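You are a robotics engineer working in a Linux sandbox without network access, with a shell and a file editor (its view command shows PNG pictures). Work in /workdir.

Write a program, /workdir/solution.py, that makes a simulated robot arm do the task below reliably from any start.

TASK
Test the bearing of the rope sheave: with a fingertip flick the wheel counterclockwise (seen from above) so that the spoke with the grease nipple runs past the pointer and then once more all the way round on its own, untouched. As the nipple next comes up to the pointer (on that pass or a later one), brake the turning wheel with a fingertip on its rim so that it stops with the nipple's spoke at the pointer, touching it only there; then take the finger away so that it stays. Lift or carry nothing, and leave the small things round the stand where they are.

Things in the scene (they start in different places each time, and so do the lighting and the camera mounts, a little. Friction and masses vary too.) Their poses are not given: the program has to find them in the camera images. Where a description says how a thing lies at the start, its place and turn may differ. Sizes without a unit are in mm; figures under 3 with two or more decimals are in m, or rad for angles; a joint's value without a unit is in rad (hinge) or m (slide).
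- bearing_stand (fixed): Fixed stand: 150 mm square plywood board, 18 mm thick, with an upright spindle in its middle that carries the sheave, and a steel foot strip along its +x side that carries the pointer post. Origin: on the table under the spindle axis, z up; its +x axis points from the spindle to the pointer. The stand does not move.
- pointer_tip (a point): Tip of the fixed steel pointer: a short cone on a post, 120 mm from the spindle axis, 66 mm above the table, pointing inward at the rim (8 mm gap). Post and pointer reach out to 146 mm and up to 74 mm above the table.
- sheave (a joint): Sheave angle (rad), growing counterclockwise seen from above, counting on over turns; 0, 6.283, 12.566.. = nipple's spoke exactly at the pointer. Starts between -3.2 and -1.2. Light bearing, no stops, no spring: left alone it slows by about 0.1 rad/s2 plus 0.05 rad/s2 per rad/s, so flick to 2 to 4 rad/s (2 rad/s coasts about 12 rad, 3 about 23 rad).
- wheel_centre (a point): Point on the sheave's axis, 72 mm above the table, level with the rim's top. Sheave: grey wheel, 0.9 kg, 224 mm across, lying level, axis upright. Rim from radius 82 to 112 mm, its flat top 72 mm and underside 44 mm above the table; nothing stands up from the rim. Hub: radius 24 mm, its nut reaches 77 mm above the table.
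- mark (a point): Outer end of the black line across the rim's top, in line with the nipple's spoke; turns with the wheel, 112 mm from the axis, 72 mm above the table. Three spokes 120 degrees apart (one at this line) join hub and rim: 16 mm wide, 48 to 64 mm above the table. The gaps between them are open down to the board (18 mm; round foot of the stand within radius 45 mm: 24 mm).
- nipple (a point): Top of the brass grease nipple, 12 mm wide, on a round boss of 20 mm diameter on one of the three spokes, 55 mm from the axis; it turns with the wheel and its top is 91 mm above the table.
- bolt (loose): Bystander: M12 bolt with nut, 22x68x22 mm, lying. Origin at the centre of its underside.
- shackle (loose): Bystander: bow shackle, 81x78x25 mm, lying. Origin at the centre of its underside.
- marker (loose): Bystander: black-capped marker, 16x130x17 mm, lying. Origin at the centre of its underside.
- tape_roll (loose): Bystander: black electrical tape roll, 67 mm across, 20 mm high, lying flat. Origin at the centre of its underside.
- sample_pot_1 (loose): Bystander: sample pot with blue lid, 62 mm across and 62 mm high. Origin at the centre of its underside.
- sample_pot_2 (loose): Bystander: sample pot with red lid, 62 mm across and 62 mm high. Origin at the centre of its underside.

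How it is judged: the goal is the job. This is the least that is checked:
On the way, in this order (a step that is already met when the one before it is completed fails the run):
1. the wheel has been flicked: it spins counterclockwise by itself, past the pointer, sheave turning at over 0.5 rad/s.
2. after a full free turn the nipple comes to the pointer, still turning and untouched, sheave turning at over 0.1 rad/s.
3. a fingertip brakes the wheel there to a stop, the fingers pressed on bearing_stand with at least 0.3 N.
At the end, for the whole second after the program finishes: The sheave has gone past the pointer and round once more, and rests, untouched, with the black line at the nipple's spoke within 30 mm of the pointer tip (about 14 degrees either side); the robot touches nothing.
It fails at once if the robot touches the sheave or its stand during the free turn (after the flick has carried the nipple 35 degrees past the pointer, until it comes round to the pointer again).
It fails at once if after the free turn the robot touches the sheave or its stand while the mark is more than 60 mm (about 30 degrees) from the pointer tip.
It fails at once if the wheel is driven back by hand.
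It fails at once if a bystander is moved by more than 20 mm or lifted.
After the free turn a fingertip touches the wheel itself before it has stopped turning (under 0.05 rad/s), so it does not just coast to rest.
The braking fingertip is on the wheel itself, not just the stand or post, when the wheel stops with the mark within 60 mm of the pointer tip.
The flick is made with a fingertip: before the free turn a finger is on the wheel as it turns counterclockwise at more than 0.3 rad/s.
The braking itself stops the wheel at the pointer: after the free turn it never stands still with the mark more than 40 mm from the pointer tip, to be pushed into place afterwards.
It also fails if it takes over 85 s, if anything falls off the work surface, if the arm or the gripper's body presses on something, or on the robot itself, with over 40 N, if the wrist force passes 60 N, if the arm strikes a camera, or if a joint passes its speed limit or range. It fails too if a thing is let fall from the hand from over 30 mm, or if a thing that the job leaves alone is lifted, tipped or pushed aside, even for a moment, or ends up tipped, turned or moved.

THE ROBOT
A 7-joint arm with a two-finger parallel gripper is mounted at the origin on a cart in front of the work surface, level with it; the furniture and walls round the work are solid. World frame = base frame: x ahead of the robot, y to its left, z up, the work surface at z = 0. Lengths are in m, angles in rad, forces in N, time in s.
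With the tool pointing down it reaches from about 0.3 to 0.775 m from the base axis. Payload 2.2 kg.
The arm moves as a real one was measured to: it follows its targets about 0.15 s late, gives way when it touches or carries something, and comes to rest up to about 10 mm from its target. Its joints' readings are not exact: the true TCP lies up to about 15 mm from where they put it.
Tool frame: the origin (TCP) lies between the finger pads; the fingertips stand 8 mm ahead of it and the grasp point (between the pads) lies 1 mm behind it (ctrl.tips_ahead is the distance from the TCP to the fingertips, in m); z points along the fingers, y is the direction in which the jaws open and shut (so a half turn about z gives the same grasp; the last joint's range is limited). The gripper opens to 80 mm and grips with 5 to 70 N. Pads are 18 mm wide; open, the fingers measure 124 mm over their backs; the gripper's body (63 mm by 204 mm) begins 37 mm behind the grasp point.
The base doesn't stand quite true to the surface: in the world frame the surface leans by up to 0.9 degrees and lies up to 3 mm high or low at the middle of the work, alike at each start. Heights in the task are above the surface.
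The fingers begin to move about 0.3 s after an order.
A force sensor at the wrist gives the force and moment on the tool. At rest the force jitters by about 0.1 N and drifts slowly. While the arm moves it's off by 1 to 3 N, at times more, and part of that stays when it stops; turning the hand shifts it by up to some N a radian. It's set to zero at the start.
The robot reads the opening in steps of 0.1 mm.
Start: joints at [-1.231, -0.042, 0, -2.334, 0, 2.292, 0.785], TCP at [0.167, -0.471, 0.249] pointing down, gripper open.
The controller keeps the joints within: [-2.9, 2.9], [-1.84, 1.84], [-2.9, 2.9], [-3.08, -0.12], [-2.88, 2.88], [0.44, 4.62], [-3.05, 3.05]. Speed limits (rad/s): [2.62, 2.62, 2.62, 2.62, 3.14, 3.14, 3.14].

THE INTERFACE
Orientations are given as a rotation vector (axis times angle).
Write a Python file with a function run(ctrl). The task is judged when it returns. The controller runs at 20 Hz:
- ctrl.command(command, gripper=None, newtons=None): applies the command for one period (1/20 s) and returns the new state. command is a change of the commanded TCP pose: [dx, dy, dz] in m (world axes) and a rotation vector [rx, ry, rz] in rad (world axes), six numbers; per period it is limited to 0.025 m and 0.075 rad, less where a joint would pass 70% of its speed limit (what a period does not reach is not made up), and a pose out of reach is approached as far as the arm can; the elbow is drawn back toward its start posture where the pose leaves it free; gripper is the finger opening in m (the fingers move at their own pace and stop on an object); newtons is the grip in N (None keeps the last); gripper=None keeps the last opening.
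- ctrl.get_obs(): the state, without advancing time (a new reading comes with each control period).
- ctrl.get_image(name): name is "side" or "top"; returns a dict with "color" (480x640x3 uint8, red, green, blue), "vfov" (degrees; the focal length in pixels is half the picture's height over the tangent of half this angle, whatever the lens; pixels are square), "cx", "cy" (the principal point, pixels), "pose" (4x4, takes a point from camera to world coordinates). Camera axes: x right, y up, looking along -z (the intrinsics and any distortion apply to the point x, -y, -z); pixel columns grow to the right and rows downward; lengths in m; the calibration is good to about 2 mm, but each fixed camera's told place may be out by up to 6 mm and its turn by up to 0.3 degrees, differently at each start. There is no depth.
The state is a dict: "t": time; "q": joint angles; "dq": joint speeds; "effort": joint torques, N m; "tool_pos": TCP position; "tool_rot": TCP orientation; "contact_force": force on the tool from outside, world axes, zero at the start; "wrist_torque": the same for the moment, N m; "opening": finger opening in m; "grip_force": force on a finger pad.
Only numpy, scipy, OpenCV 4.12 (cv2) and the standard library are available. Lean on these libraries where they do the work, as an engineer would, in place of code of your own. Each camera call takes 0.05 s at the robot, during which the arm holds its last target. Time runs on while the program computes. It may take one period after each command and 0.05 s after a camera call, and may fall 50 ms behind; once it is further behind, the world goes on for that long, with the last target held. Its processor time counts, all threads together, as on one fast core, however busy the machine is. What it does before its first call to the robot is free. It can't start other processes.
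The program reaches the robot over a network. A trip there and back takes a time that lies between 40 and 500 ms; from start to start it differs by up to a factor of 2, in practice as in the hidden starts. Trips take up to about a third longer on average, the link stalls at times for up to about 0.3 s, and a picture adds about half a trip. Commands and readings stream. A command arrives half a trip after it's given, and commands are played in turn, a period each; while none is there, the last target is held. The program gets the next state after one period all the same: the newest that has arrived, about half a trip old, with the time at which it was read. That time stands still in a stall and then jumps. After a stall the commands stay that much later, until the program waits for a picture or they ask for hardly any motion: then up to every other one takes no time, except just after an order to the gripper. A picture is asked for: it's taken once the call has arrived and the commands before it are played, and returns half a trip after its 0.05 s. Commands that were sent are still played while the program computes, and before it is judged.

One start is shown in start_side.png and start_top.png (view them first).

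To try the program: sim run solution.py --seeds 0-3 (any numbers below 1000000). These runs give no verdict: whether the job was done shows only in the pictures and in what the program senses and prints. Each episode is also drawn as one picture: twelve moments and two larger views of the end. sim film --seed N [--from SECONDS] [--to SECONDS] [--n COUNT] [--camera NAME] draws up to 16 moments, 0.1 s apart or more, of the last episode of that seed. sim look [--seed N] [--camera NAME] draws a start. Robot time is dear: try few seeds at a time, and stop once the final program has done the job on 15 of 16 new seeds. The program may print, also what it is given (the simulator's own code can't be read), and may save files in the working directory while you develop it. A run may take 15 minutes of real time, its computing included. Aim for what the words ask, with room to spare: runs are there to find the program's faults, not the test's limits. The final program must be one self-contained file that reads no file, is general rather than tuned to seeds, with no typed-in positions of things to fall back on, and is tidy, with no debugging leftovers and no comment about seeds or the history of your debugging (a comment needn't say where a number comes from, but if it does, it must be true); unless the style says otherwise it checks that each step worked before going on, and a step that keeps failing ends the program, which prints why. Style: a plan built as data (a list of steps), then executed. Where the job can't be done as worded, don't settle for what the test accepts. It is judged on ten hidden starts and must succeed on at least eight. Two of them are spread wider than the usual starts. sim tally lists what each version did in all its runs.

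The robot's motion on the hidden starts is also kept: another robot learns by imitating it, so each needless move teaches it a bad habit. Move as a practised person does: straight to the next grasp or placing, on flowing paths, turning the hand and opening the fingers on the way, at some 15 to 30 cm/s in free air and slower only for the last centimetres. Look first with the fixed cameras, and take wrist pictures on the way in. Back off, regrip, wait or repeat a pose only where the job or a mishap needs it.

View /workdir/start_side.png

View /workdir/start_top.png

```bash
cd /workdir; ls -la; sim --help; sim run --help; sim look --help; sim film --help; python3 -V; nproc
```

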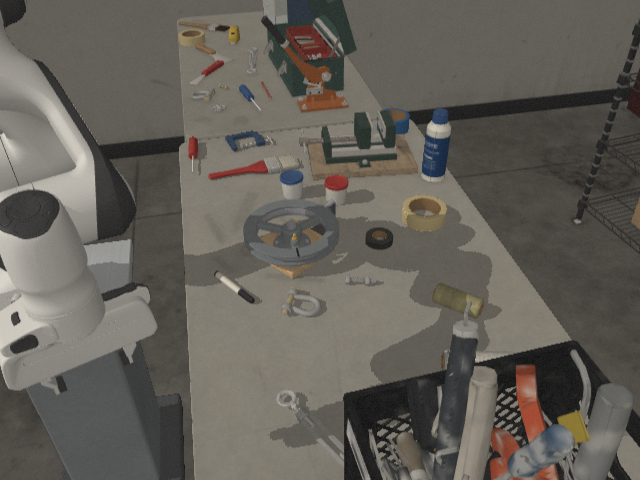

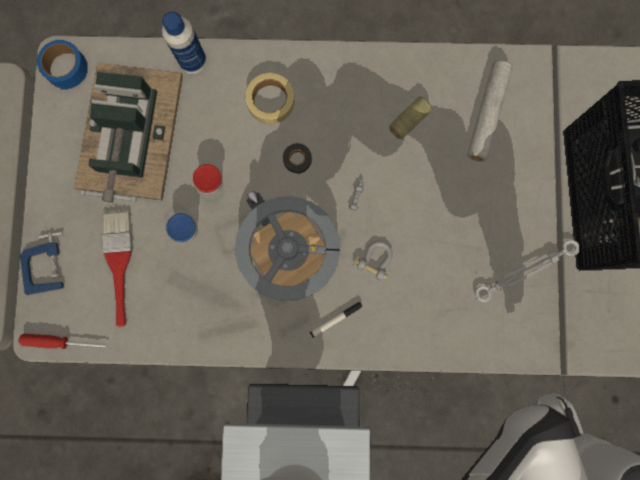

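```text
total 852
drwxr-xr-x  3 agent agent   4096 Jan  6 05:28 .
drwxr-xr-x 23 root  root    4096 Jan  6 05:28 ..
drwxr-xr-x  2 agent agent   4096 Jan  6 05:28 pics
-rw-r--r--  1 agent agent 458843 Jan  1  1970 start_side.png
-rw-r--r--  1 agent agent 393541 Jan  1  1970 start_top.png
usage: sim [-h] {run,look,film,tally} ...

positional arguments:
  {run,look,film,tally}

options:
  -h, --help            show this help message and exit
usage: sim run [-h] [--seeds SEEDS] [--film] program

positional arguments:
  program

options:
  -h, --help     show this help message and exit
  --seeds SEEDS
  --film
usage: sim look [-h] [--seed SEED] [--camera CAMERA]

options:
  -h, --help       show this help message and exit
  --seed SEED
  --camera CAMERA
usage: sim film [-h] [--seed SEED] [--from START] [--to STOP] [--n N]
                [--camera CAMERA]

options:
  -h, --help       show this help message and exit
  --seed SEED
  --from START
  --to STOP
  --n N
  --camera CAMERA
Python 3.13.15
4
```

```bash
cd /workdir; ls pics; for s in 0 1 2 3; do sim look --seed $s; done; ls -la pics; sim tally
```

```text
picture: /workdir/pics/look_1.png
picture: /workdir/pics/look_2.png
picture: /workdir/pics/look_3.png
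picture: /workdir/pics/look_4.png
total 1824
drwxr-xr-x 2 agent agent   4096 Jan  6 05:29 .
drwxr-xr-x 3 agent agent   4096 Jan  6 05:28 ..
-rw-r--r-- 1 agent agent 459231 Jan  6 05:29 look_1.png
-rw-r--r-- 1 agent agent 462660 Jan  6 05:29 look_2.png
-rw-r--r-- 1 agent agent 464773 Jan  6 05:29 look_3.png
-rw-r--r-- 1 agent agent 463614 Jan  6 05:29 look_4.png
no runs yet
```

View /workdir/pics/look_2.png

```bash
cd /workdir; for s in 0 1 2 3 4 5 6 7 8 9 10 11; do sim look --seed $s --camera top; done; python3 -c "
import cv2,glob
for f in sorted(glob.glob('pics/*')): print(f,cv2.imread(f).shape)"
```

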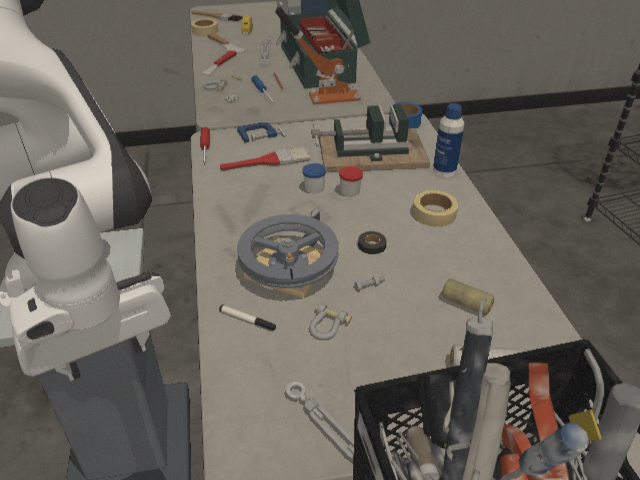

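```text
picture: /workdir/pics/look_5.png
picture: /workdir/pics/look_6.png
picture: /workdir/pics/look_7.png
picture: /workdir/pics/look_8.png
picture: /workdir/pics/look_9.png
picture: /workdir/pics/look_10.png
picture: /workdir/pics/look_11.png
picture: /workdir/pics/look_12.png
picture: /workdir/pics/look_13.png
picture: /workdir/pics/look_14.png
picture: /workdir/pics/look_15.png
picture: /workdir/pics/look_16.png
pics/look_1.png (480, 640, 3)
pics/look_10.png (480, 640, 3)
pics/look_11.png (480, 640, 3)
pics/look_12.png (480, 640, 3)
pics/look_13.png (480, 640, 3)
pics/look_14.png (480, 640, 3)
pics/look_15.png (480, 640, 3)
pics/look_16.png (480, 640, 3)
pics/look_2.png (480, 640, 3)
pics/look_3.png (480, 640, 3)
pics/look_4.png (480, 640, 3)
pics/look_5.png (480, 640, 3)
pics/look_6.png (480, 640, 3)
pics/look_7.png (480, 640, 3)
pics/look_8.png (480, 640, 3)
pics/look_9.png (480, 640, 3)
```

```bash
cd /workdir; mkdir -p dev; python3 -c "
import cv2,numpy as np
ims=[cv2.resize(cv2.imread(f'pics/look_{i}.png')[140:360,170:410],None,fx=2,fy=2,interpolation=cv2.INTER_CUBIC) for i in range(5,17)]
cv2.imwrite('dev/m.png',np.vstack([np.hstack(ims[i*4:i*4+4]) for i in range(3)]))"
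```

View /workdir/dev/m.png

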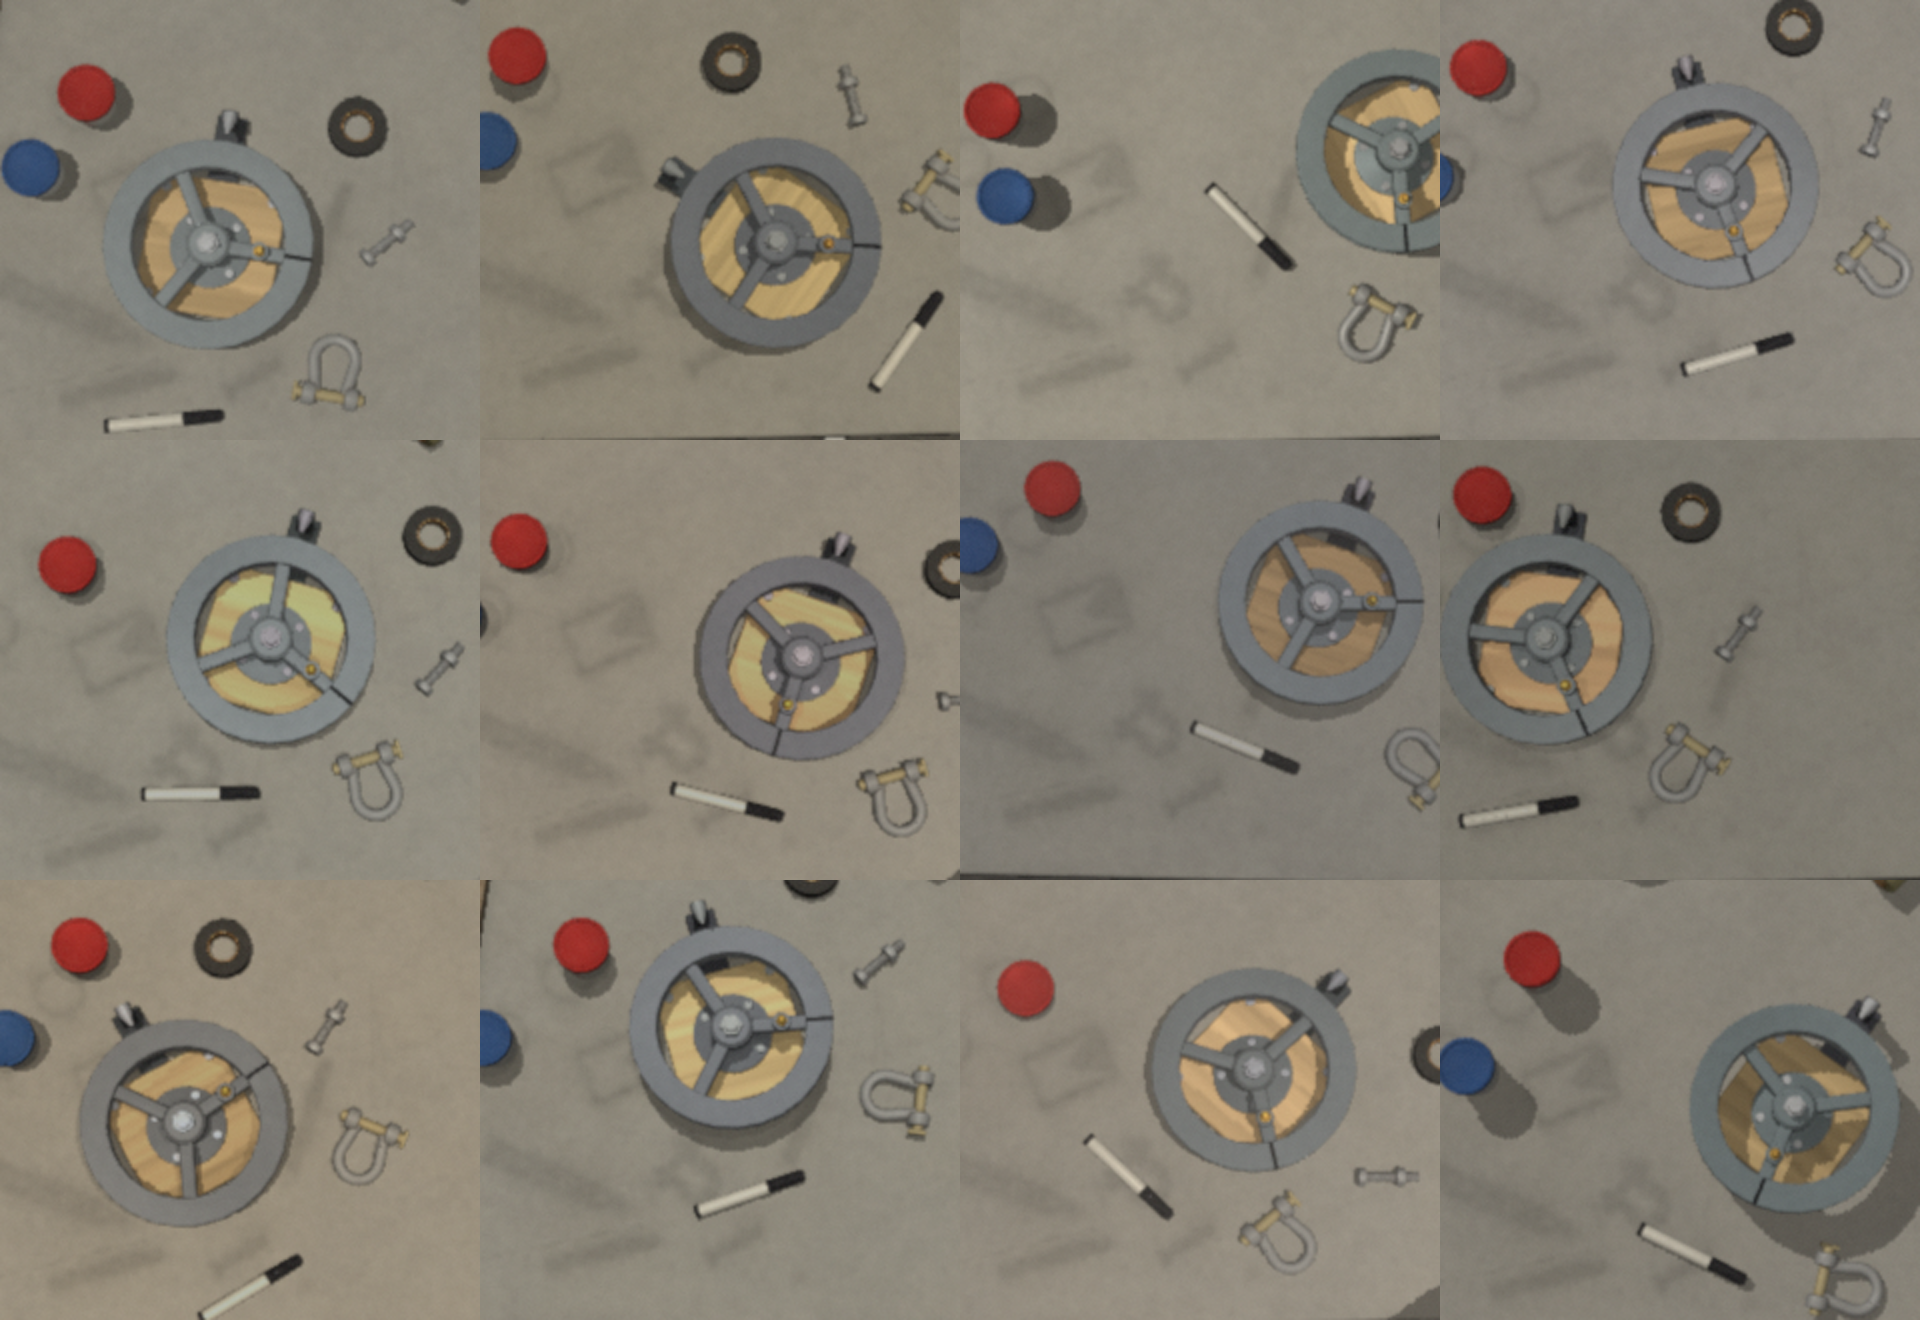

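```bash
cd /workdir; cat > dev/probe.py <<'E'
import numpy as np, pickle, time
def run(ctrl):
    o=ctrl.get_obs(); print(o, ctrl.tips_ahead, [a for a in dir(ctrl) if not a.startswith('_')])
    D={}
    for n in ['top','side','top','top','top','top']:
        im=ctrl.get_image(n); D[n]=im
        print(n,ctrl.get_obs()['t'])
    for n in D: print({k:v for k,v in D[n].items() if k!='color'})
    L=[]
    for i in range(80):
        d=np.zeros(6)
        if 5<=i<25: d[1]=0.01
        if i==45: d[2]=-0.01
        o=ctrl.command(d,gripper=0.0); L.append(o)
        print(i,round(o['t'],4),np.round(o['tool_pos']*1000,1),np.round(o['contact_force'],2),o['opening'])
    pickle.dump(D,open('dev/probe_%d.pkl'%int(D['top']['color'].sum()%9973),'wb'))
E
sim run dev/probe.py --seeds 0-1; ls dev
```

```text
seed 0: ran (8.1 s)
  peaks (forces smoothed over 0.04 s; joint_speed as a share of its limit): {'wrist_N': 1.51, 'joint_speed': 0.24}
  printed:
    {'t': 0.0, 'q': array([-1.23110932e+00, -4.23671058e-02,  1.26739447e-04, -2.33632496e+00,
           -9.61091881e-08,  2.29235168e+00,  7.85417596e-01]), 'dq': array([-0.00139304, -0.00093425, -0.00088182, -0.00062968,  0.0002872 ,
            0.00214279,  0.00077556]), 'effort': array([  0.15617603, -27.0365872 ,   0.1368315 ,  21.06757951,
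             0.46242827,   2.37698375,   0.04847259]), 'tool_pos': array([ 0.16638498, -0.47064405,  0.24860613]), 'tool_rot': array([-2.56430585e+00,  1.81332232e+00,  2.06432580e-03]), 'contact_force': array([0., 0., 0.]), 'wrist_torque': array([-0.00266473, -0.00172365, -0.00400818]), 'grip_force': 0.0, 'opening': 0.08054599999999999} 0.008 ['MotionError', 'command', 'get_image', 'get_obs', 'tips_ahead']
    top 0.2667
    side 0.7167
    top 1.1417
    top 1.5667
    top 2.025
    top 2.5
    {'vfov': 42.23541153929465, 'cx': 311.18617713444655, 'cy': 239.16076901598814, 'pose': array([[ 0.00266536,  0.99284205, -0.11940503,  0.40164712],
           [-0.99998756,  0.00314962,  0.003867  , -0.01627861],
           [ 0.0042154 ,  0.11939324,  0.9928381 ,  1.38839343],
           [ 0.        ,  0.        ,  0.        ,  1.        ]])}
    {'vfov': 44.16987996334285, 'cx': 310.550623064509, 'cy': 240.91174986933854, 'pose': array([[ 0.98008961,  0.13949876, -0.14129561,  0.35461364],
           [-0.19706002,  0.59621242, -0.77826609, -1.06474226],
           [-0.02432495,  0.79061422,  0.61183123,  0.88425274],
           [ 0.        ,  0.        ,  0.        ,  1.        ]])}
    0 2.5083 [ 166.4 -470.7  248.6] [-0.1   0.06 -0.11] 0.08054599999999999
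    1 2.55 [ 166.4 -470.6  248.6] [ 0.03 -0.02 -0.19] 0.08054599999999999
    2 2.6 [ 166.4 -470.6  248.6] [-0.01  0.13  0.02] 0.08054599999999999
    3 2.675 [ 166.4 -470.6  248.6] [ 0.04  0.1  -0.12] 0.08054599999999999
    4 2.7417 [ 166.4 -470.6  248.6] [ 0.04 -0.01 -0.14] 0.08054599999999999
    5 2.7917 [ 166.4 -470.6  248.6] [ 0.04  0.19 -0.07] 0.08054599999999999
    6 2.825 [ 166.4 -470.6  248.6] [ 0.05  0.04 -0.13] 0.08054599999999999
    7 2.875 [ 166.4 -470.7  248.6] [ 0.06  0.03 -0.2 ] 0.08054599999999999
    8 2.9417 [ 166.4 -470.6  248.6] [ 0.19  0.1  -0.11] 0.08054599999999999
    9 2.9833 [ 166.4 -470.6  248.6] [0.08 0.06 0.  ] 0.08054599999999999
    10 3.0 [ 166.4 -470.7  248.6] [ 0.08 -0.17 -0.07] 0.08054599999999999
    11 3.05 [ 166.4 -470.7  248.6] [ 0.1   0.01 -0.13] 0.08054599999999999
    12 3.1417 [ 166.4 -469.9  247.9] [-0.12 -0.57  0.65] 0.075808
    13 3.1833 [ 166.5 -468.4  246.6] [-0.18 -1.02 -0.22] 0.07199699999999999
    14 3.2 [ 166.6 -467.6  246. ] [-0.43 -1.34  0.12] 0.070452
    15 3.25 [ 167.  -463.9  244. ] [-0.02 -1.62  0.36] 0.065611
    16 3.325 [ 167.9 -454.3  241.2] [ 1.08 -2.38 -0.93] 0.058195
    17 3.375 [ 168.7 -445.7  240.1] [-0.73 -1.63 -1.2 ] 0.053148
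    18 3.425 [ 169.5 -436.1  239.9] [-0.68 -0.47  0.35] 0.048204
    19 3.475 [ 170.1 -425.9  240.4] [ 0.22  0.16 -1.07] 0.043157
    20 3.525 [ 170.3 -415.4  241.3] [ 1.06 -0.07 -1.13] 0.038213
    21 3.5667 [ 170.3 -406.6  242.1] [ 0.27 -1.62 -0.22] 0.03399
    22 3.5833 [ 170.2 -403.1  242.4] [ 0.05 -0.13 -0.07] 0.032341999999999996
    23 3.6333 [ 169.7 -392.6  243.1] [-1.11 -0.13 -1.81] 0.027398
    24 3.7333 [ 168.9 -372.   243.7] [-0.24 -0.08  0.35] 0.017304
    25 3.7583 [ 168.8 -367.   243.7] [ 0.56 -0.16  0.86] 0.014832
    26 3.7917 [ 168.7 -360.3  243.6] [-0.04 -0.76  0.36] 0.011536
    27 3.8417 [ 168.7 -350.4  243.4] [0.88 0.48 0.48] 0.006489
    28 3.9333 [ 169.  -332.7  242.8] [-0.82  0.67 -1.18] 0.0010299999999999999
    29 3.95 [ 169.1 -329.5  242.7] [ 0.01  0.74 -0.65] 0.000721
    30 3.975 [ 169.1 -324.6  242.6] [-0.47 -0.24 -0.28] 0.0005149999999999999
    31 4.025 [ 169.3 -314.7  242.4] [-0.71  1.12  0.1 ] 0.000412
    32 4.1333 [ 169.4 -293.3  242.3] [ 0.08 -1.97 -0.64] 0.000412
    33 4.1917 [ 169.3 -283.8  242.9] [ 1.16  0.44 -0.16] 0.000412
    34 4.2417 [ 168.8 -278.7  244. ] [0.59 1.   0.5 ] 0.000412
    35 4.25 [ 168.7 -278.2  244.3] [0.38 0.66 0.45] 0.000412
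    36 4.3 [ 167.6 -275.8  245.5] [0.24 0.77 0.47] 0.000412
    37 4.3917 [ 166.3 -274.3  247. ] [-0.59  0.68  0.  ] 0.000412
    38 4.4417 [ 166.1 -274.   247.1] [-0.09  0.26 -0.06] 0.000412
    39 4.4917 [ 166.1 -274.   247.1] [-0.16  0.33 -0.32] 0.000412
    40 4.5333 [ 166.1 -274.   247.1] [-0.16  0.13 -0.37] 0.000412
    41 4.5583 [ 166.1 -274.   247.1] [ 0.04  0.31 -0.34] 0.000412
    42 4.6083 [ 166.1 -274.   247.1] [-0.19  0.14 -0.17] 0.000412
    43 4.675 [ 166.1 -274.   247.1] [-0.15  0.07 -0.39] 0.000412
    44 4.7333 [ 166.1 -274.   247.1] [ 0.03 -0.09 -0.21] 0.000412
    45 4.7833 [ 166.1 -274.   247.1] [-0.14  0.07 -0.35] 0.000412
    46 4.85 [ 166.1 -274.   247.1] [-0.06 -0.13 -0.26] 0.000412
    47 4.9 [ 166.1 -274.   247.1] [-0.01  0.09 -0.28] 0.000412
    48 4.9167 [ 166.1 -274.   247.1] [ 0.03  0.16 -0.12] 0.000412
    49 4.9667 [ 166.1 -274.   247.1] [-0.02  0.07 -0.11] 0.000412
    50 5.0333 [ 166.1 -274.   247.1] [-0.07 -0.02 -0.29] 0.000412
    51 5.0833 [ 166.1 -274.   247.1] [-0.07  0.04 -0.15] 0.000412
    52 5.125 [ 166.1 -274.   247. ] [-0.33 -0.02 -0.15] 0.000412
    53 5.175 [ 165.7 -273.5  246.3] [ 0.15 -1.76  0.69] 0.000412
    54 5.2333 [ 164.4 -271.6  243.7] [ 0.24 -0.68 -0.14] 0.000412
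    55 5.2833 [ 163.4 -270.1  241.4] [ 0.27 -0.14 -0.87] 0.000412
    56 5.3 [ 163.1 -269.7  240.8] [ 0.27  0.   -0.92] 0.000412
    57 5.3417 [ 162.7 -269.1  239.8] [-0.15  0.34 -0.53] 0.000412
    58 5.3917 [ 162.6 -268.9  239.4] [-0.21  0.39 -0.34] 0.000412
    59 5.4917 [ 162.6 -268.9  239.4] [0.14 0.05 0.13] 0.000412
    60 5.5417 [ 162.6 -268.9  239.4] [ 0.05  0.04 -0.05] 0.000412
    61 5.5917 [ 162.6 -268.9  239.4] [-0.21  0.18 -0.1 ] 0.000412
    62 5.625 [ 162.6 -268.9  239.4] [-0.06  0.29  0.04] 0.000412
    63 5.675 [ 162.6 -268.9  239.4] [0.14 0.2  0.11] 0.000412
    64 5.75 [ 162.6 -268.9  239.4] [ 0.03  0.1  -0.13] 0.000412
    65 5.7917 [ 162.6 -268.9  239.4] [ 0.06 -0.02  0.2 ] 0.000412
    66 5.8417 [ 162.6 -268.9  239.4] [ 0.18  0.03 -0.01] 0.000412
    67 5.8833 [ 162.6 -268.9  239.4] [0.  0.1 0.1] 0.000412
    68 5.9333 [ 162.6 -268.9  239.4] [ 0.06  0.33 -0.08] 0.000412
    69 5.9833 [ 162.6 -268.9  239.4] [-0.12  0.15  0.01] 0.000412
    70 6.0333 [ 162.6 -268.9  239.4] [ 0.07  0.14 -0.05] 0.000412
    71 6.0917 [ 162.6 -268.9  239.4] [ 0.1   0.06 -0.02] 0.000412
    72 6.1417 [ 162.6 -268.9  239.4] [-0.03  0.16  0.04] 0.000412
    73 6.175 [ 162.6 -268.9  239.4] [-0.03  0.11  0.02] 0.000412
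    74 6.2 [ 162.6 -269.   239.4] [0.02 0.17 0.11] 0.000412
    75 6.25 [ 162.6 -269.   239.4] [-0.09  0.14  0.04] 0.000412
    76 6.3417 [ 162.5 -269.   239.4] [ 0.04  0.11 -0.06] 0.000412
    77 6.3917 [ 162.5 -269.   239.4] [0.01 0.03 0.03] 0.000412
    78 6.4417 [ 162.5 -269.   239.4] [-0.09  0.24 -0.08] 0.000412
    79 6.4833 [ 162.5 -269.   239.4] [-0.1   0.16 -0.  ] 0.000412
seed 1: ran (7.64 s)
  peaks (forces smoothed over 0.04 s; joint_speed as a share of its limit): {'wrist_N': 1.51, 'joint_speed': 0.24}
  printed:
    {'t': 0.0, 'q': array([-1.23109812e+00, -4.23568357e-02,  1.11111181e-04, -2.33633612e+00,
            3.06954993e-06,  2.29238132e+00,  7.85395446e-01]), 'dq': array([-0.00119655, -0.00043525,  0.00168172,  0.00053272,  0.00045586,
            0.00112288,  0.00116051]), 'effort': array([  0.15752078, -27.02658097,   0.14164186,  21.07949081,
             0.47134169,   2.38082684,   0.04831592]), 'tool_pos': array([ 0.16638356, -0.47064551,  0.2485988 ]), 'tool_rot': array([-2.56432188e+00,  1.81330355e+00,  2.05101843e-03]), 'contact_force': array([0., 0., 0.]), 'wrist_torque': array([ 0.00395531, -0.00904958,  0.00267741]), 'grip_force': 0.0, 'opening': 0.08054599999999999} 0.008 ['MotionError', 'command', 'get_image', 'get_obs', 'tips_ahead']
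    top 0.2667
    side 0.5833
    top 0.9167
    top 1.2833
    top 1.7
    top 2.0417
    {'vfov': 42.23541153929465, 'cx': 311.18617713444655, 'cy': 239.16076901598814, 'pose': array([[-0.01919112,  0.99529884, -0.09493111,  0.40139756],
           [-0.99979085, -0.01843278,  0.0088589 , -0.02697944],
           [ 0.00706741,  0.09508127,  0.99544443,  1.38393554],
           [ 0.        ,  0.        ,  0.        ,  1.        ]])}
    {'vfov': 44.16987996334285, 'cx': 310.550623064509, 'cy': 240.91174986933854, 'pose': array([[ 0.98405446,  0.12363434, -0.12787248,  0.37232946],
           [-0.17730905,  0.62494093, -0.76026991, -1.05969766],
           [-0.01408272,  0.77081994,  0.6368974 ,  0.907342  ],
           [ 0.        ,  0.        ,  0.        ,  1.        ]])}
    0 2.125 [ 166.4 -470.7  248.6] [ 0.08 -0.06  0.05] 0.08054599999999999
    1 2.175 [ 166.4 -470.6  248.6] [0.03 0.13 0.16] 0.08054599999999999
    2 2.225 [ 166.4 -470.6  248.6] [0.15 0.09 0.11] 0.08054599999999999
    3 2.25 [ 166.4 -470.7  248.6] [-0.02 -0.06 -0.  ] 0.08054599999999999
    4 2.3 [ 166.4 -470.6  248.6] [ 0.18  0.07 -0.08] 0.08054599999999999
    5 2.35 [ 166.4 -470.7  248.6] [ 0.02 -0.06 -0.04] 0.08054599999999999
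    6 2.4 [ 166.4 -470.6  248.6] [-0.15 -0.01  0.15] 0.08054599999999999
    7 2.475 [ 166.4 -470.6  248.6] [ 0.14 -0.16 -0.  ] 0.08054599999999999
    8 2.525 [ 166.4 -470.6  248.6] [ 0.11  0.01 -0.04] 0.08054599999999999
    9 2.575 [ 166.4 -470.6  248.6] [0.02 0.02 0.03] 0.08054599999999999
    10 2.625 [ 166.4 -470.6  248.6] [-0.07  0.04 -0.14] 0.078898
    11 2.6667 [ 166.4 -470.6  248.5] [ 0.01 -0.4   0.65] 0.075808
    12 2.6833 [ 166.4 -470.4  248.4] [-0.04 -0.85  1.21] 0.074366
    13 2.7333 [ 166.5 -468.7  247.1] [-0.39 -1.83  1.22] 0.069628
    14 2.7583 [ 166.6 -466.9  246. ] [-0.82 -1.8   1.9 ] 0.067259
    15 2.8083 [ 167.1 -461.2  243.4] [-0.53 -1.53  0.8 ] 0.062314999999999995
    16 2.925 [ 169.2 -441.   239.7] [-0.59 -0.74 -0.13] 0.050676
    17 2.975 [ 170.  -430.9  239.8] [-1.24 -0.21 -0.88] 0.045732
    18 3.025 [ 170.4 -420.5  240.6] [ 0.51 -1.11 -0.38] 0.040685
    19 3.075 [ 170.4 -410.   241.6] [ 0.11 -0.62 -0.83] 0.035637999999999996
    20 3.1083 [ 170.2 -403.1  242.3] [ 0.82 -1.05 -0.27] 0.032341999999999996
    21 3.1583 [ 169.7 -392.7  243.1] [ 1.02 -0.59  0.23] 0.027398
    22 3.225 [ 169.1 -378.9  243.7] [ 1.33  0.42 -1.08] 0.020703
    23 3.275 [ 168.8 -368.7  243.8] [ 0.85  0.59 -0.89] 0.015656
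    24 3.325 [ 168.7 -358.6  243.6] [-0.42  0.67 -0.76] 0.010712
    25 3.375 [ 168.7 -348.8  243.4] [-0.38 -0.41 -0.76] 0.005665
    26 3.425 [ 168.9 -339.1  243.1] [1.71 0.54 0.32] 0.0020599999999999998
    27 3.475 [ 169.1 -329.4  242.7] [ 0.45  0.14 -0.18] 0.000721
    28 3.5167 [ 169.2 -321.3  242.5] [-2.38 -0.29  0.11] 0.000412
    29 3.5667 [ 169.3 -311.4  242.3] [-1.12 -0.18 -1.94] 0.000412
    30 3.625 [ 169.4 -299.9  242.2] [ 0.48 -0.35 -1.86] 0.000412
    31 3.6667 [ 169.4 -291.7  242.3] [-0.6   1.19 -1.52] 0.000412
    32 3.7 [ 169.4 -286.1  242.6] [ 0.18  0.96 -1.58] 0.000412
    33 3.775 [ 168.6 -278.2  244.3] [ 0.71  2.05 -0.18] 0.000412
    34 3.825 [ 167.6 -275.8  245.5] [ 0.29  0.95 -0.24] 0.000412
    35 3.875 [ 166.7 -274.7  246.5] [-0.23  1.01 -0.34] 0.000412
    36 3.925 [ 166.2 -274.2  247. ] [-0.3   0.39 -0.17] 0.000412
    37 3.975 [ 166.1 -274.   247.1] [-0.04  0.45  0.12] 0.000412
    38 4.025 [ 166.1 -274.   247.1] [-0.01  0.05  0.05] 0.000412
    39 4.075 [ 166.1 -274.   247.1] [ 0.32  0.08 -0.14] 0.000412
    40 4.1083 [ 166.1 -274.   247.1] [0.37 0.15 0.07] 0.000412
    41 4.1583 [ 166.1 -274.   247.1] [0.09 0.06 0.11] 0.000412
    42 4.225 [ 166.1 -274.   247.1] [ 0.2   0.04 -0.11] 0.000412
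    43 4.2583 [ 166.1 -274.   247.1] [ 0.15 -0.01 -0.02] 0.000412
    44 4.3083 [ 166.1 -274.   247.1] [0.14 0.04 0.02] 0.000412
    45 4.3583 [ 166.1 -274.   247.1] [0.15 0.22 0.05] 0.000412
    46 4.4083 [ 166.1 -274.   247.1] [0.02 0.05 0.18] 0.000412
    47 4.4583 [ 166.1 -274.   247.1] [-0.02  0.03  0.19] 0.000412
    48 4.525 [ 166.1 -274.   247.1] [ 0.26  0.19 -0.  ] 0.000412
    49 4.575 [ 166.1 -274.   247.1] [0.27 0.1  0.  ] 0.000412
    50 4.625 [ 166.1 -274.   247.1] [ 0.15  0.04 -0.04] 0.000412
    51 4.6667 [ 166.1 -274.   247. ] [ 0.07 -0.06  0.1 ] 0.000412
    52 4.7167 [ 165.7 -273.4  246.3] [ 0.89 -0.9   1.25] 0.000412
    53 4.7667 [ 164.6 -271.9  244.1] [ 0.4  -0.19  0.2 ] 0.000412
    54 4.8167 [ 163.5 -270.3  241.7] [-0.18  0.46 -0.66] 0.000412
    55 4.875 [ 162.8 -269.2  240. ] [ 0.23  0.35 -0.24] 0.000412
    56 4.9167 [ 162.6 -268.9  239.5] [-0.05  0.28 -0.47] 0.000412
    57 4.9583 [ 162.6 -268.9  239.4] [-0.14 -0.11 -0.06] 0.000412
    58 5.0083 [ 162.6 -268.9  239.4] [-0.08  0.08  0.01] 0.000412
    59 5.0583 [ 162.6 -268.9  239.4] [0.08 0.03 0.25] 0.000412
    60 5.1167 [ 162.6 -268.9  239.4] [ 0.16 -0.04  0.17] 0.000412
    61 5.1667 [ 162.6 -268.9  239.4] [ 0.01  0.02 -0.03] 0.000412
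    62 5.2083 [ 162.6 -268.9  239.4] [ 0.11 -0.1   0.13] 0.000412
    63 5.275 [ 162.6 -268.9  239.4] [ 0.25 -0.    0.26] 0.000412
    64 5.325 [ 162.6 -268.9  239.4] [ 0.01 -0.13  0.22] 0.000412
    65 5.3667 [ 162.6 -268.9  239.4] [0.12 0.05 0.23] 0.000412
    66 5.4167 [ 162.6 -268.9  239.4] [0.16 0.02 0.02] 0.000412
    67 5.475 [ 162.6 -268.9  239.4] [-0.06  0.02  0.05] 0.000412
    68 5.525 [ 162.6 -268.9  239.4] [ 0.17 -0.1   0.14] 0.000412
    69 5.575 [ 162.6 -268.9  239.4] [ 0.03 -0.11  0.11] 0.000412
    70 5.6083 [ 162.6 -268.9  239.4] [ 0.03 -0.02  0.14] 0.000412
    71 5.6583 [ 162.6 -268.9  239.4] [-0.07  0.02  0.27] 0.000412
    72 5.725 [ 162.6 -268.9  239.4] [ 0.01 -0.03  0.11] 0.000412
    73 5.75 [ 162.6 -269.   239.4] [0.09 0.22 0.09] 0.000412
    74 5.7917 [ 162.6 -269.   239.4] [-0.02 -0.09 -0.  ] 0.000412
    75 5.8667 [ 162.5 -269.   239.4] [0.26 0.02 0.18] 0.000412
    76 5.9167 [ 162.5 -269.   239.4] [-0.05 -0.17 -0.02] 0.000412
    77 5.9667 [ 162.5 -269.   239.4] [-0.2   0.03  0.07] 0.000412
    78 6.0083 [ 162.5 -269.   239.4] [-0.01  0.01  0.06] 0.000412
    79 6.0583 [ 162.4 -269.1  239.4] [-0.   -0.19  0.07] 0.000412
seed 0 drawn, picture: /workdir/pics/film_2_0.png
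seed 1 drawn, picture: /workdir/pics/film_2_1.png
2 run
m.png
probe.py
probe_2358.pkl
probe_9902.pkl
```

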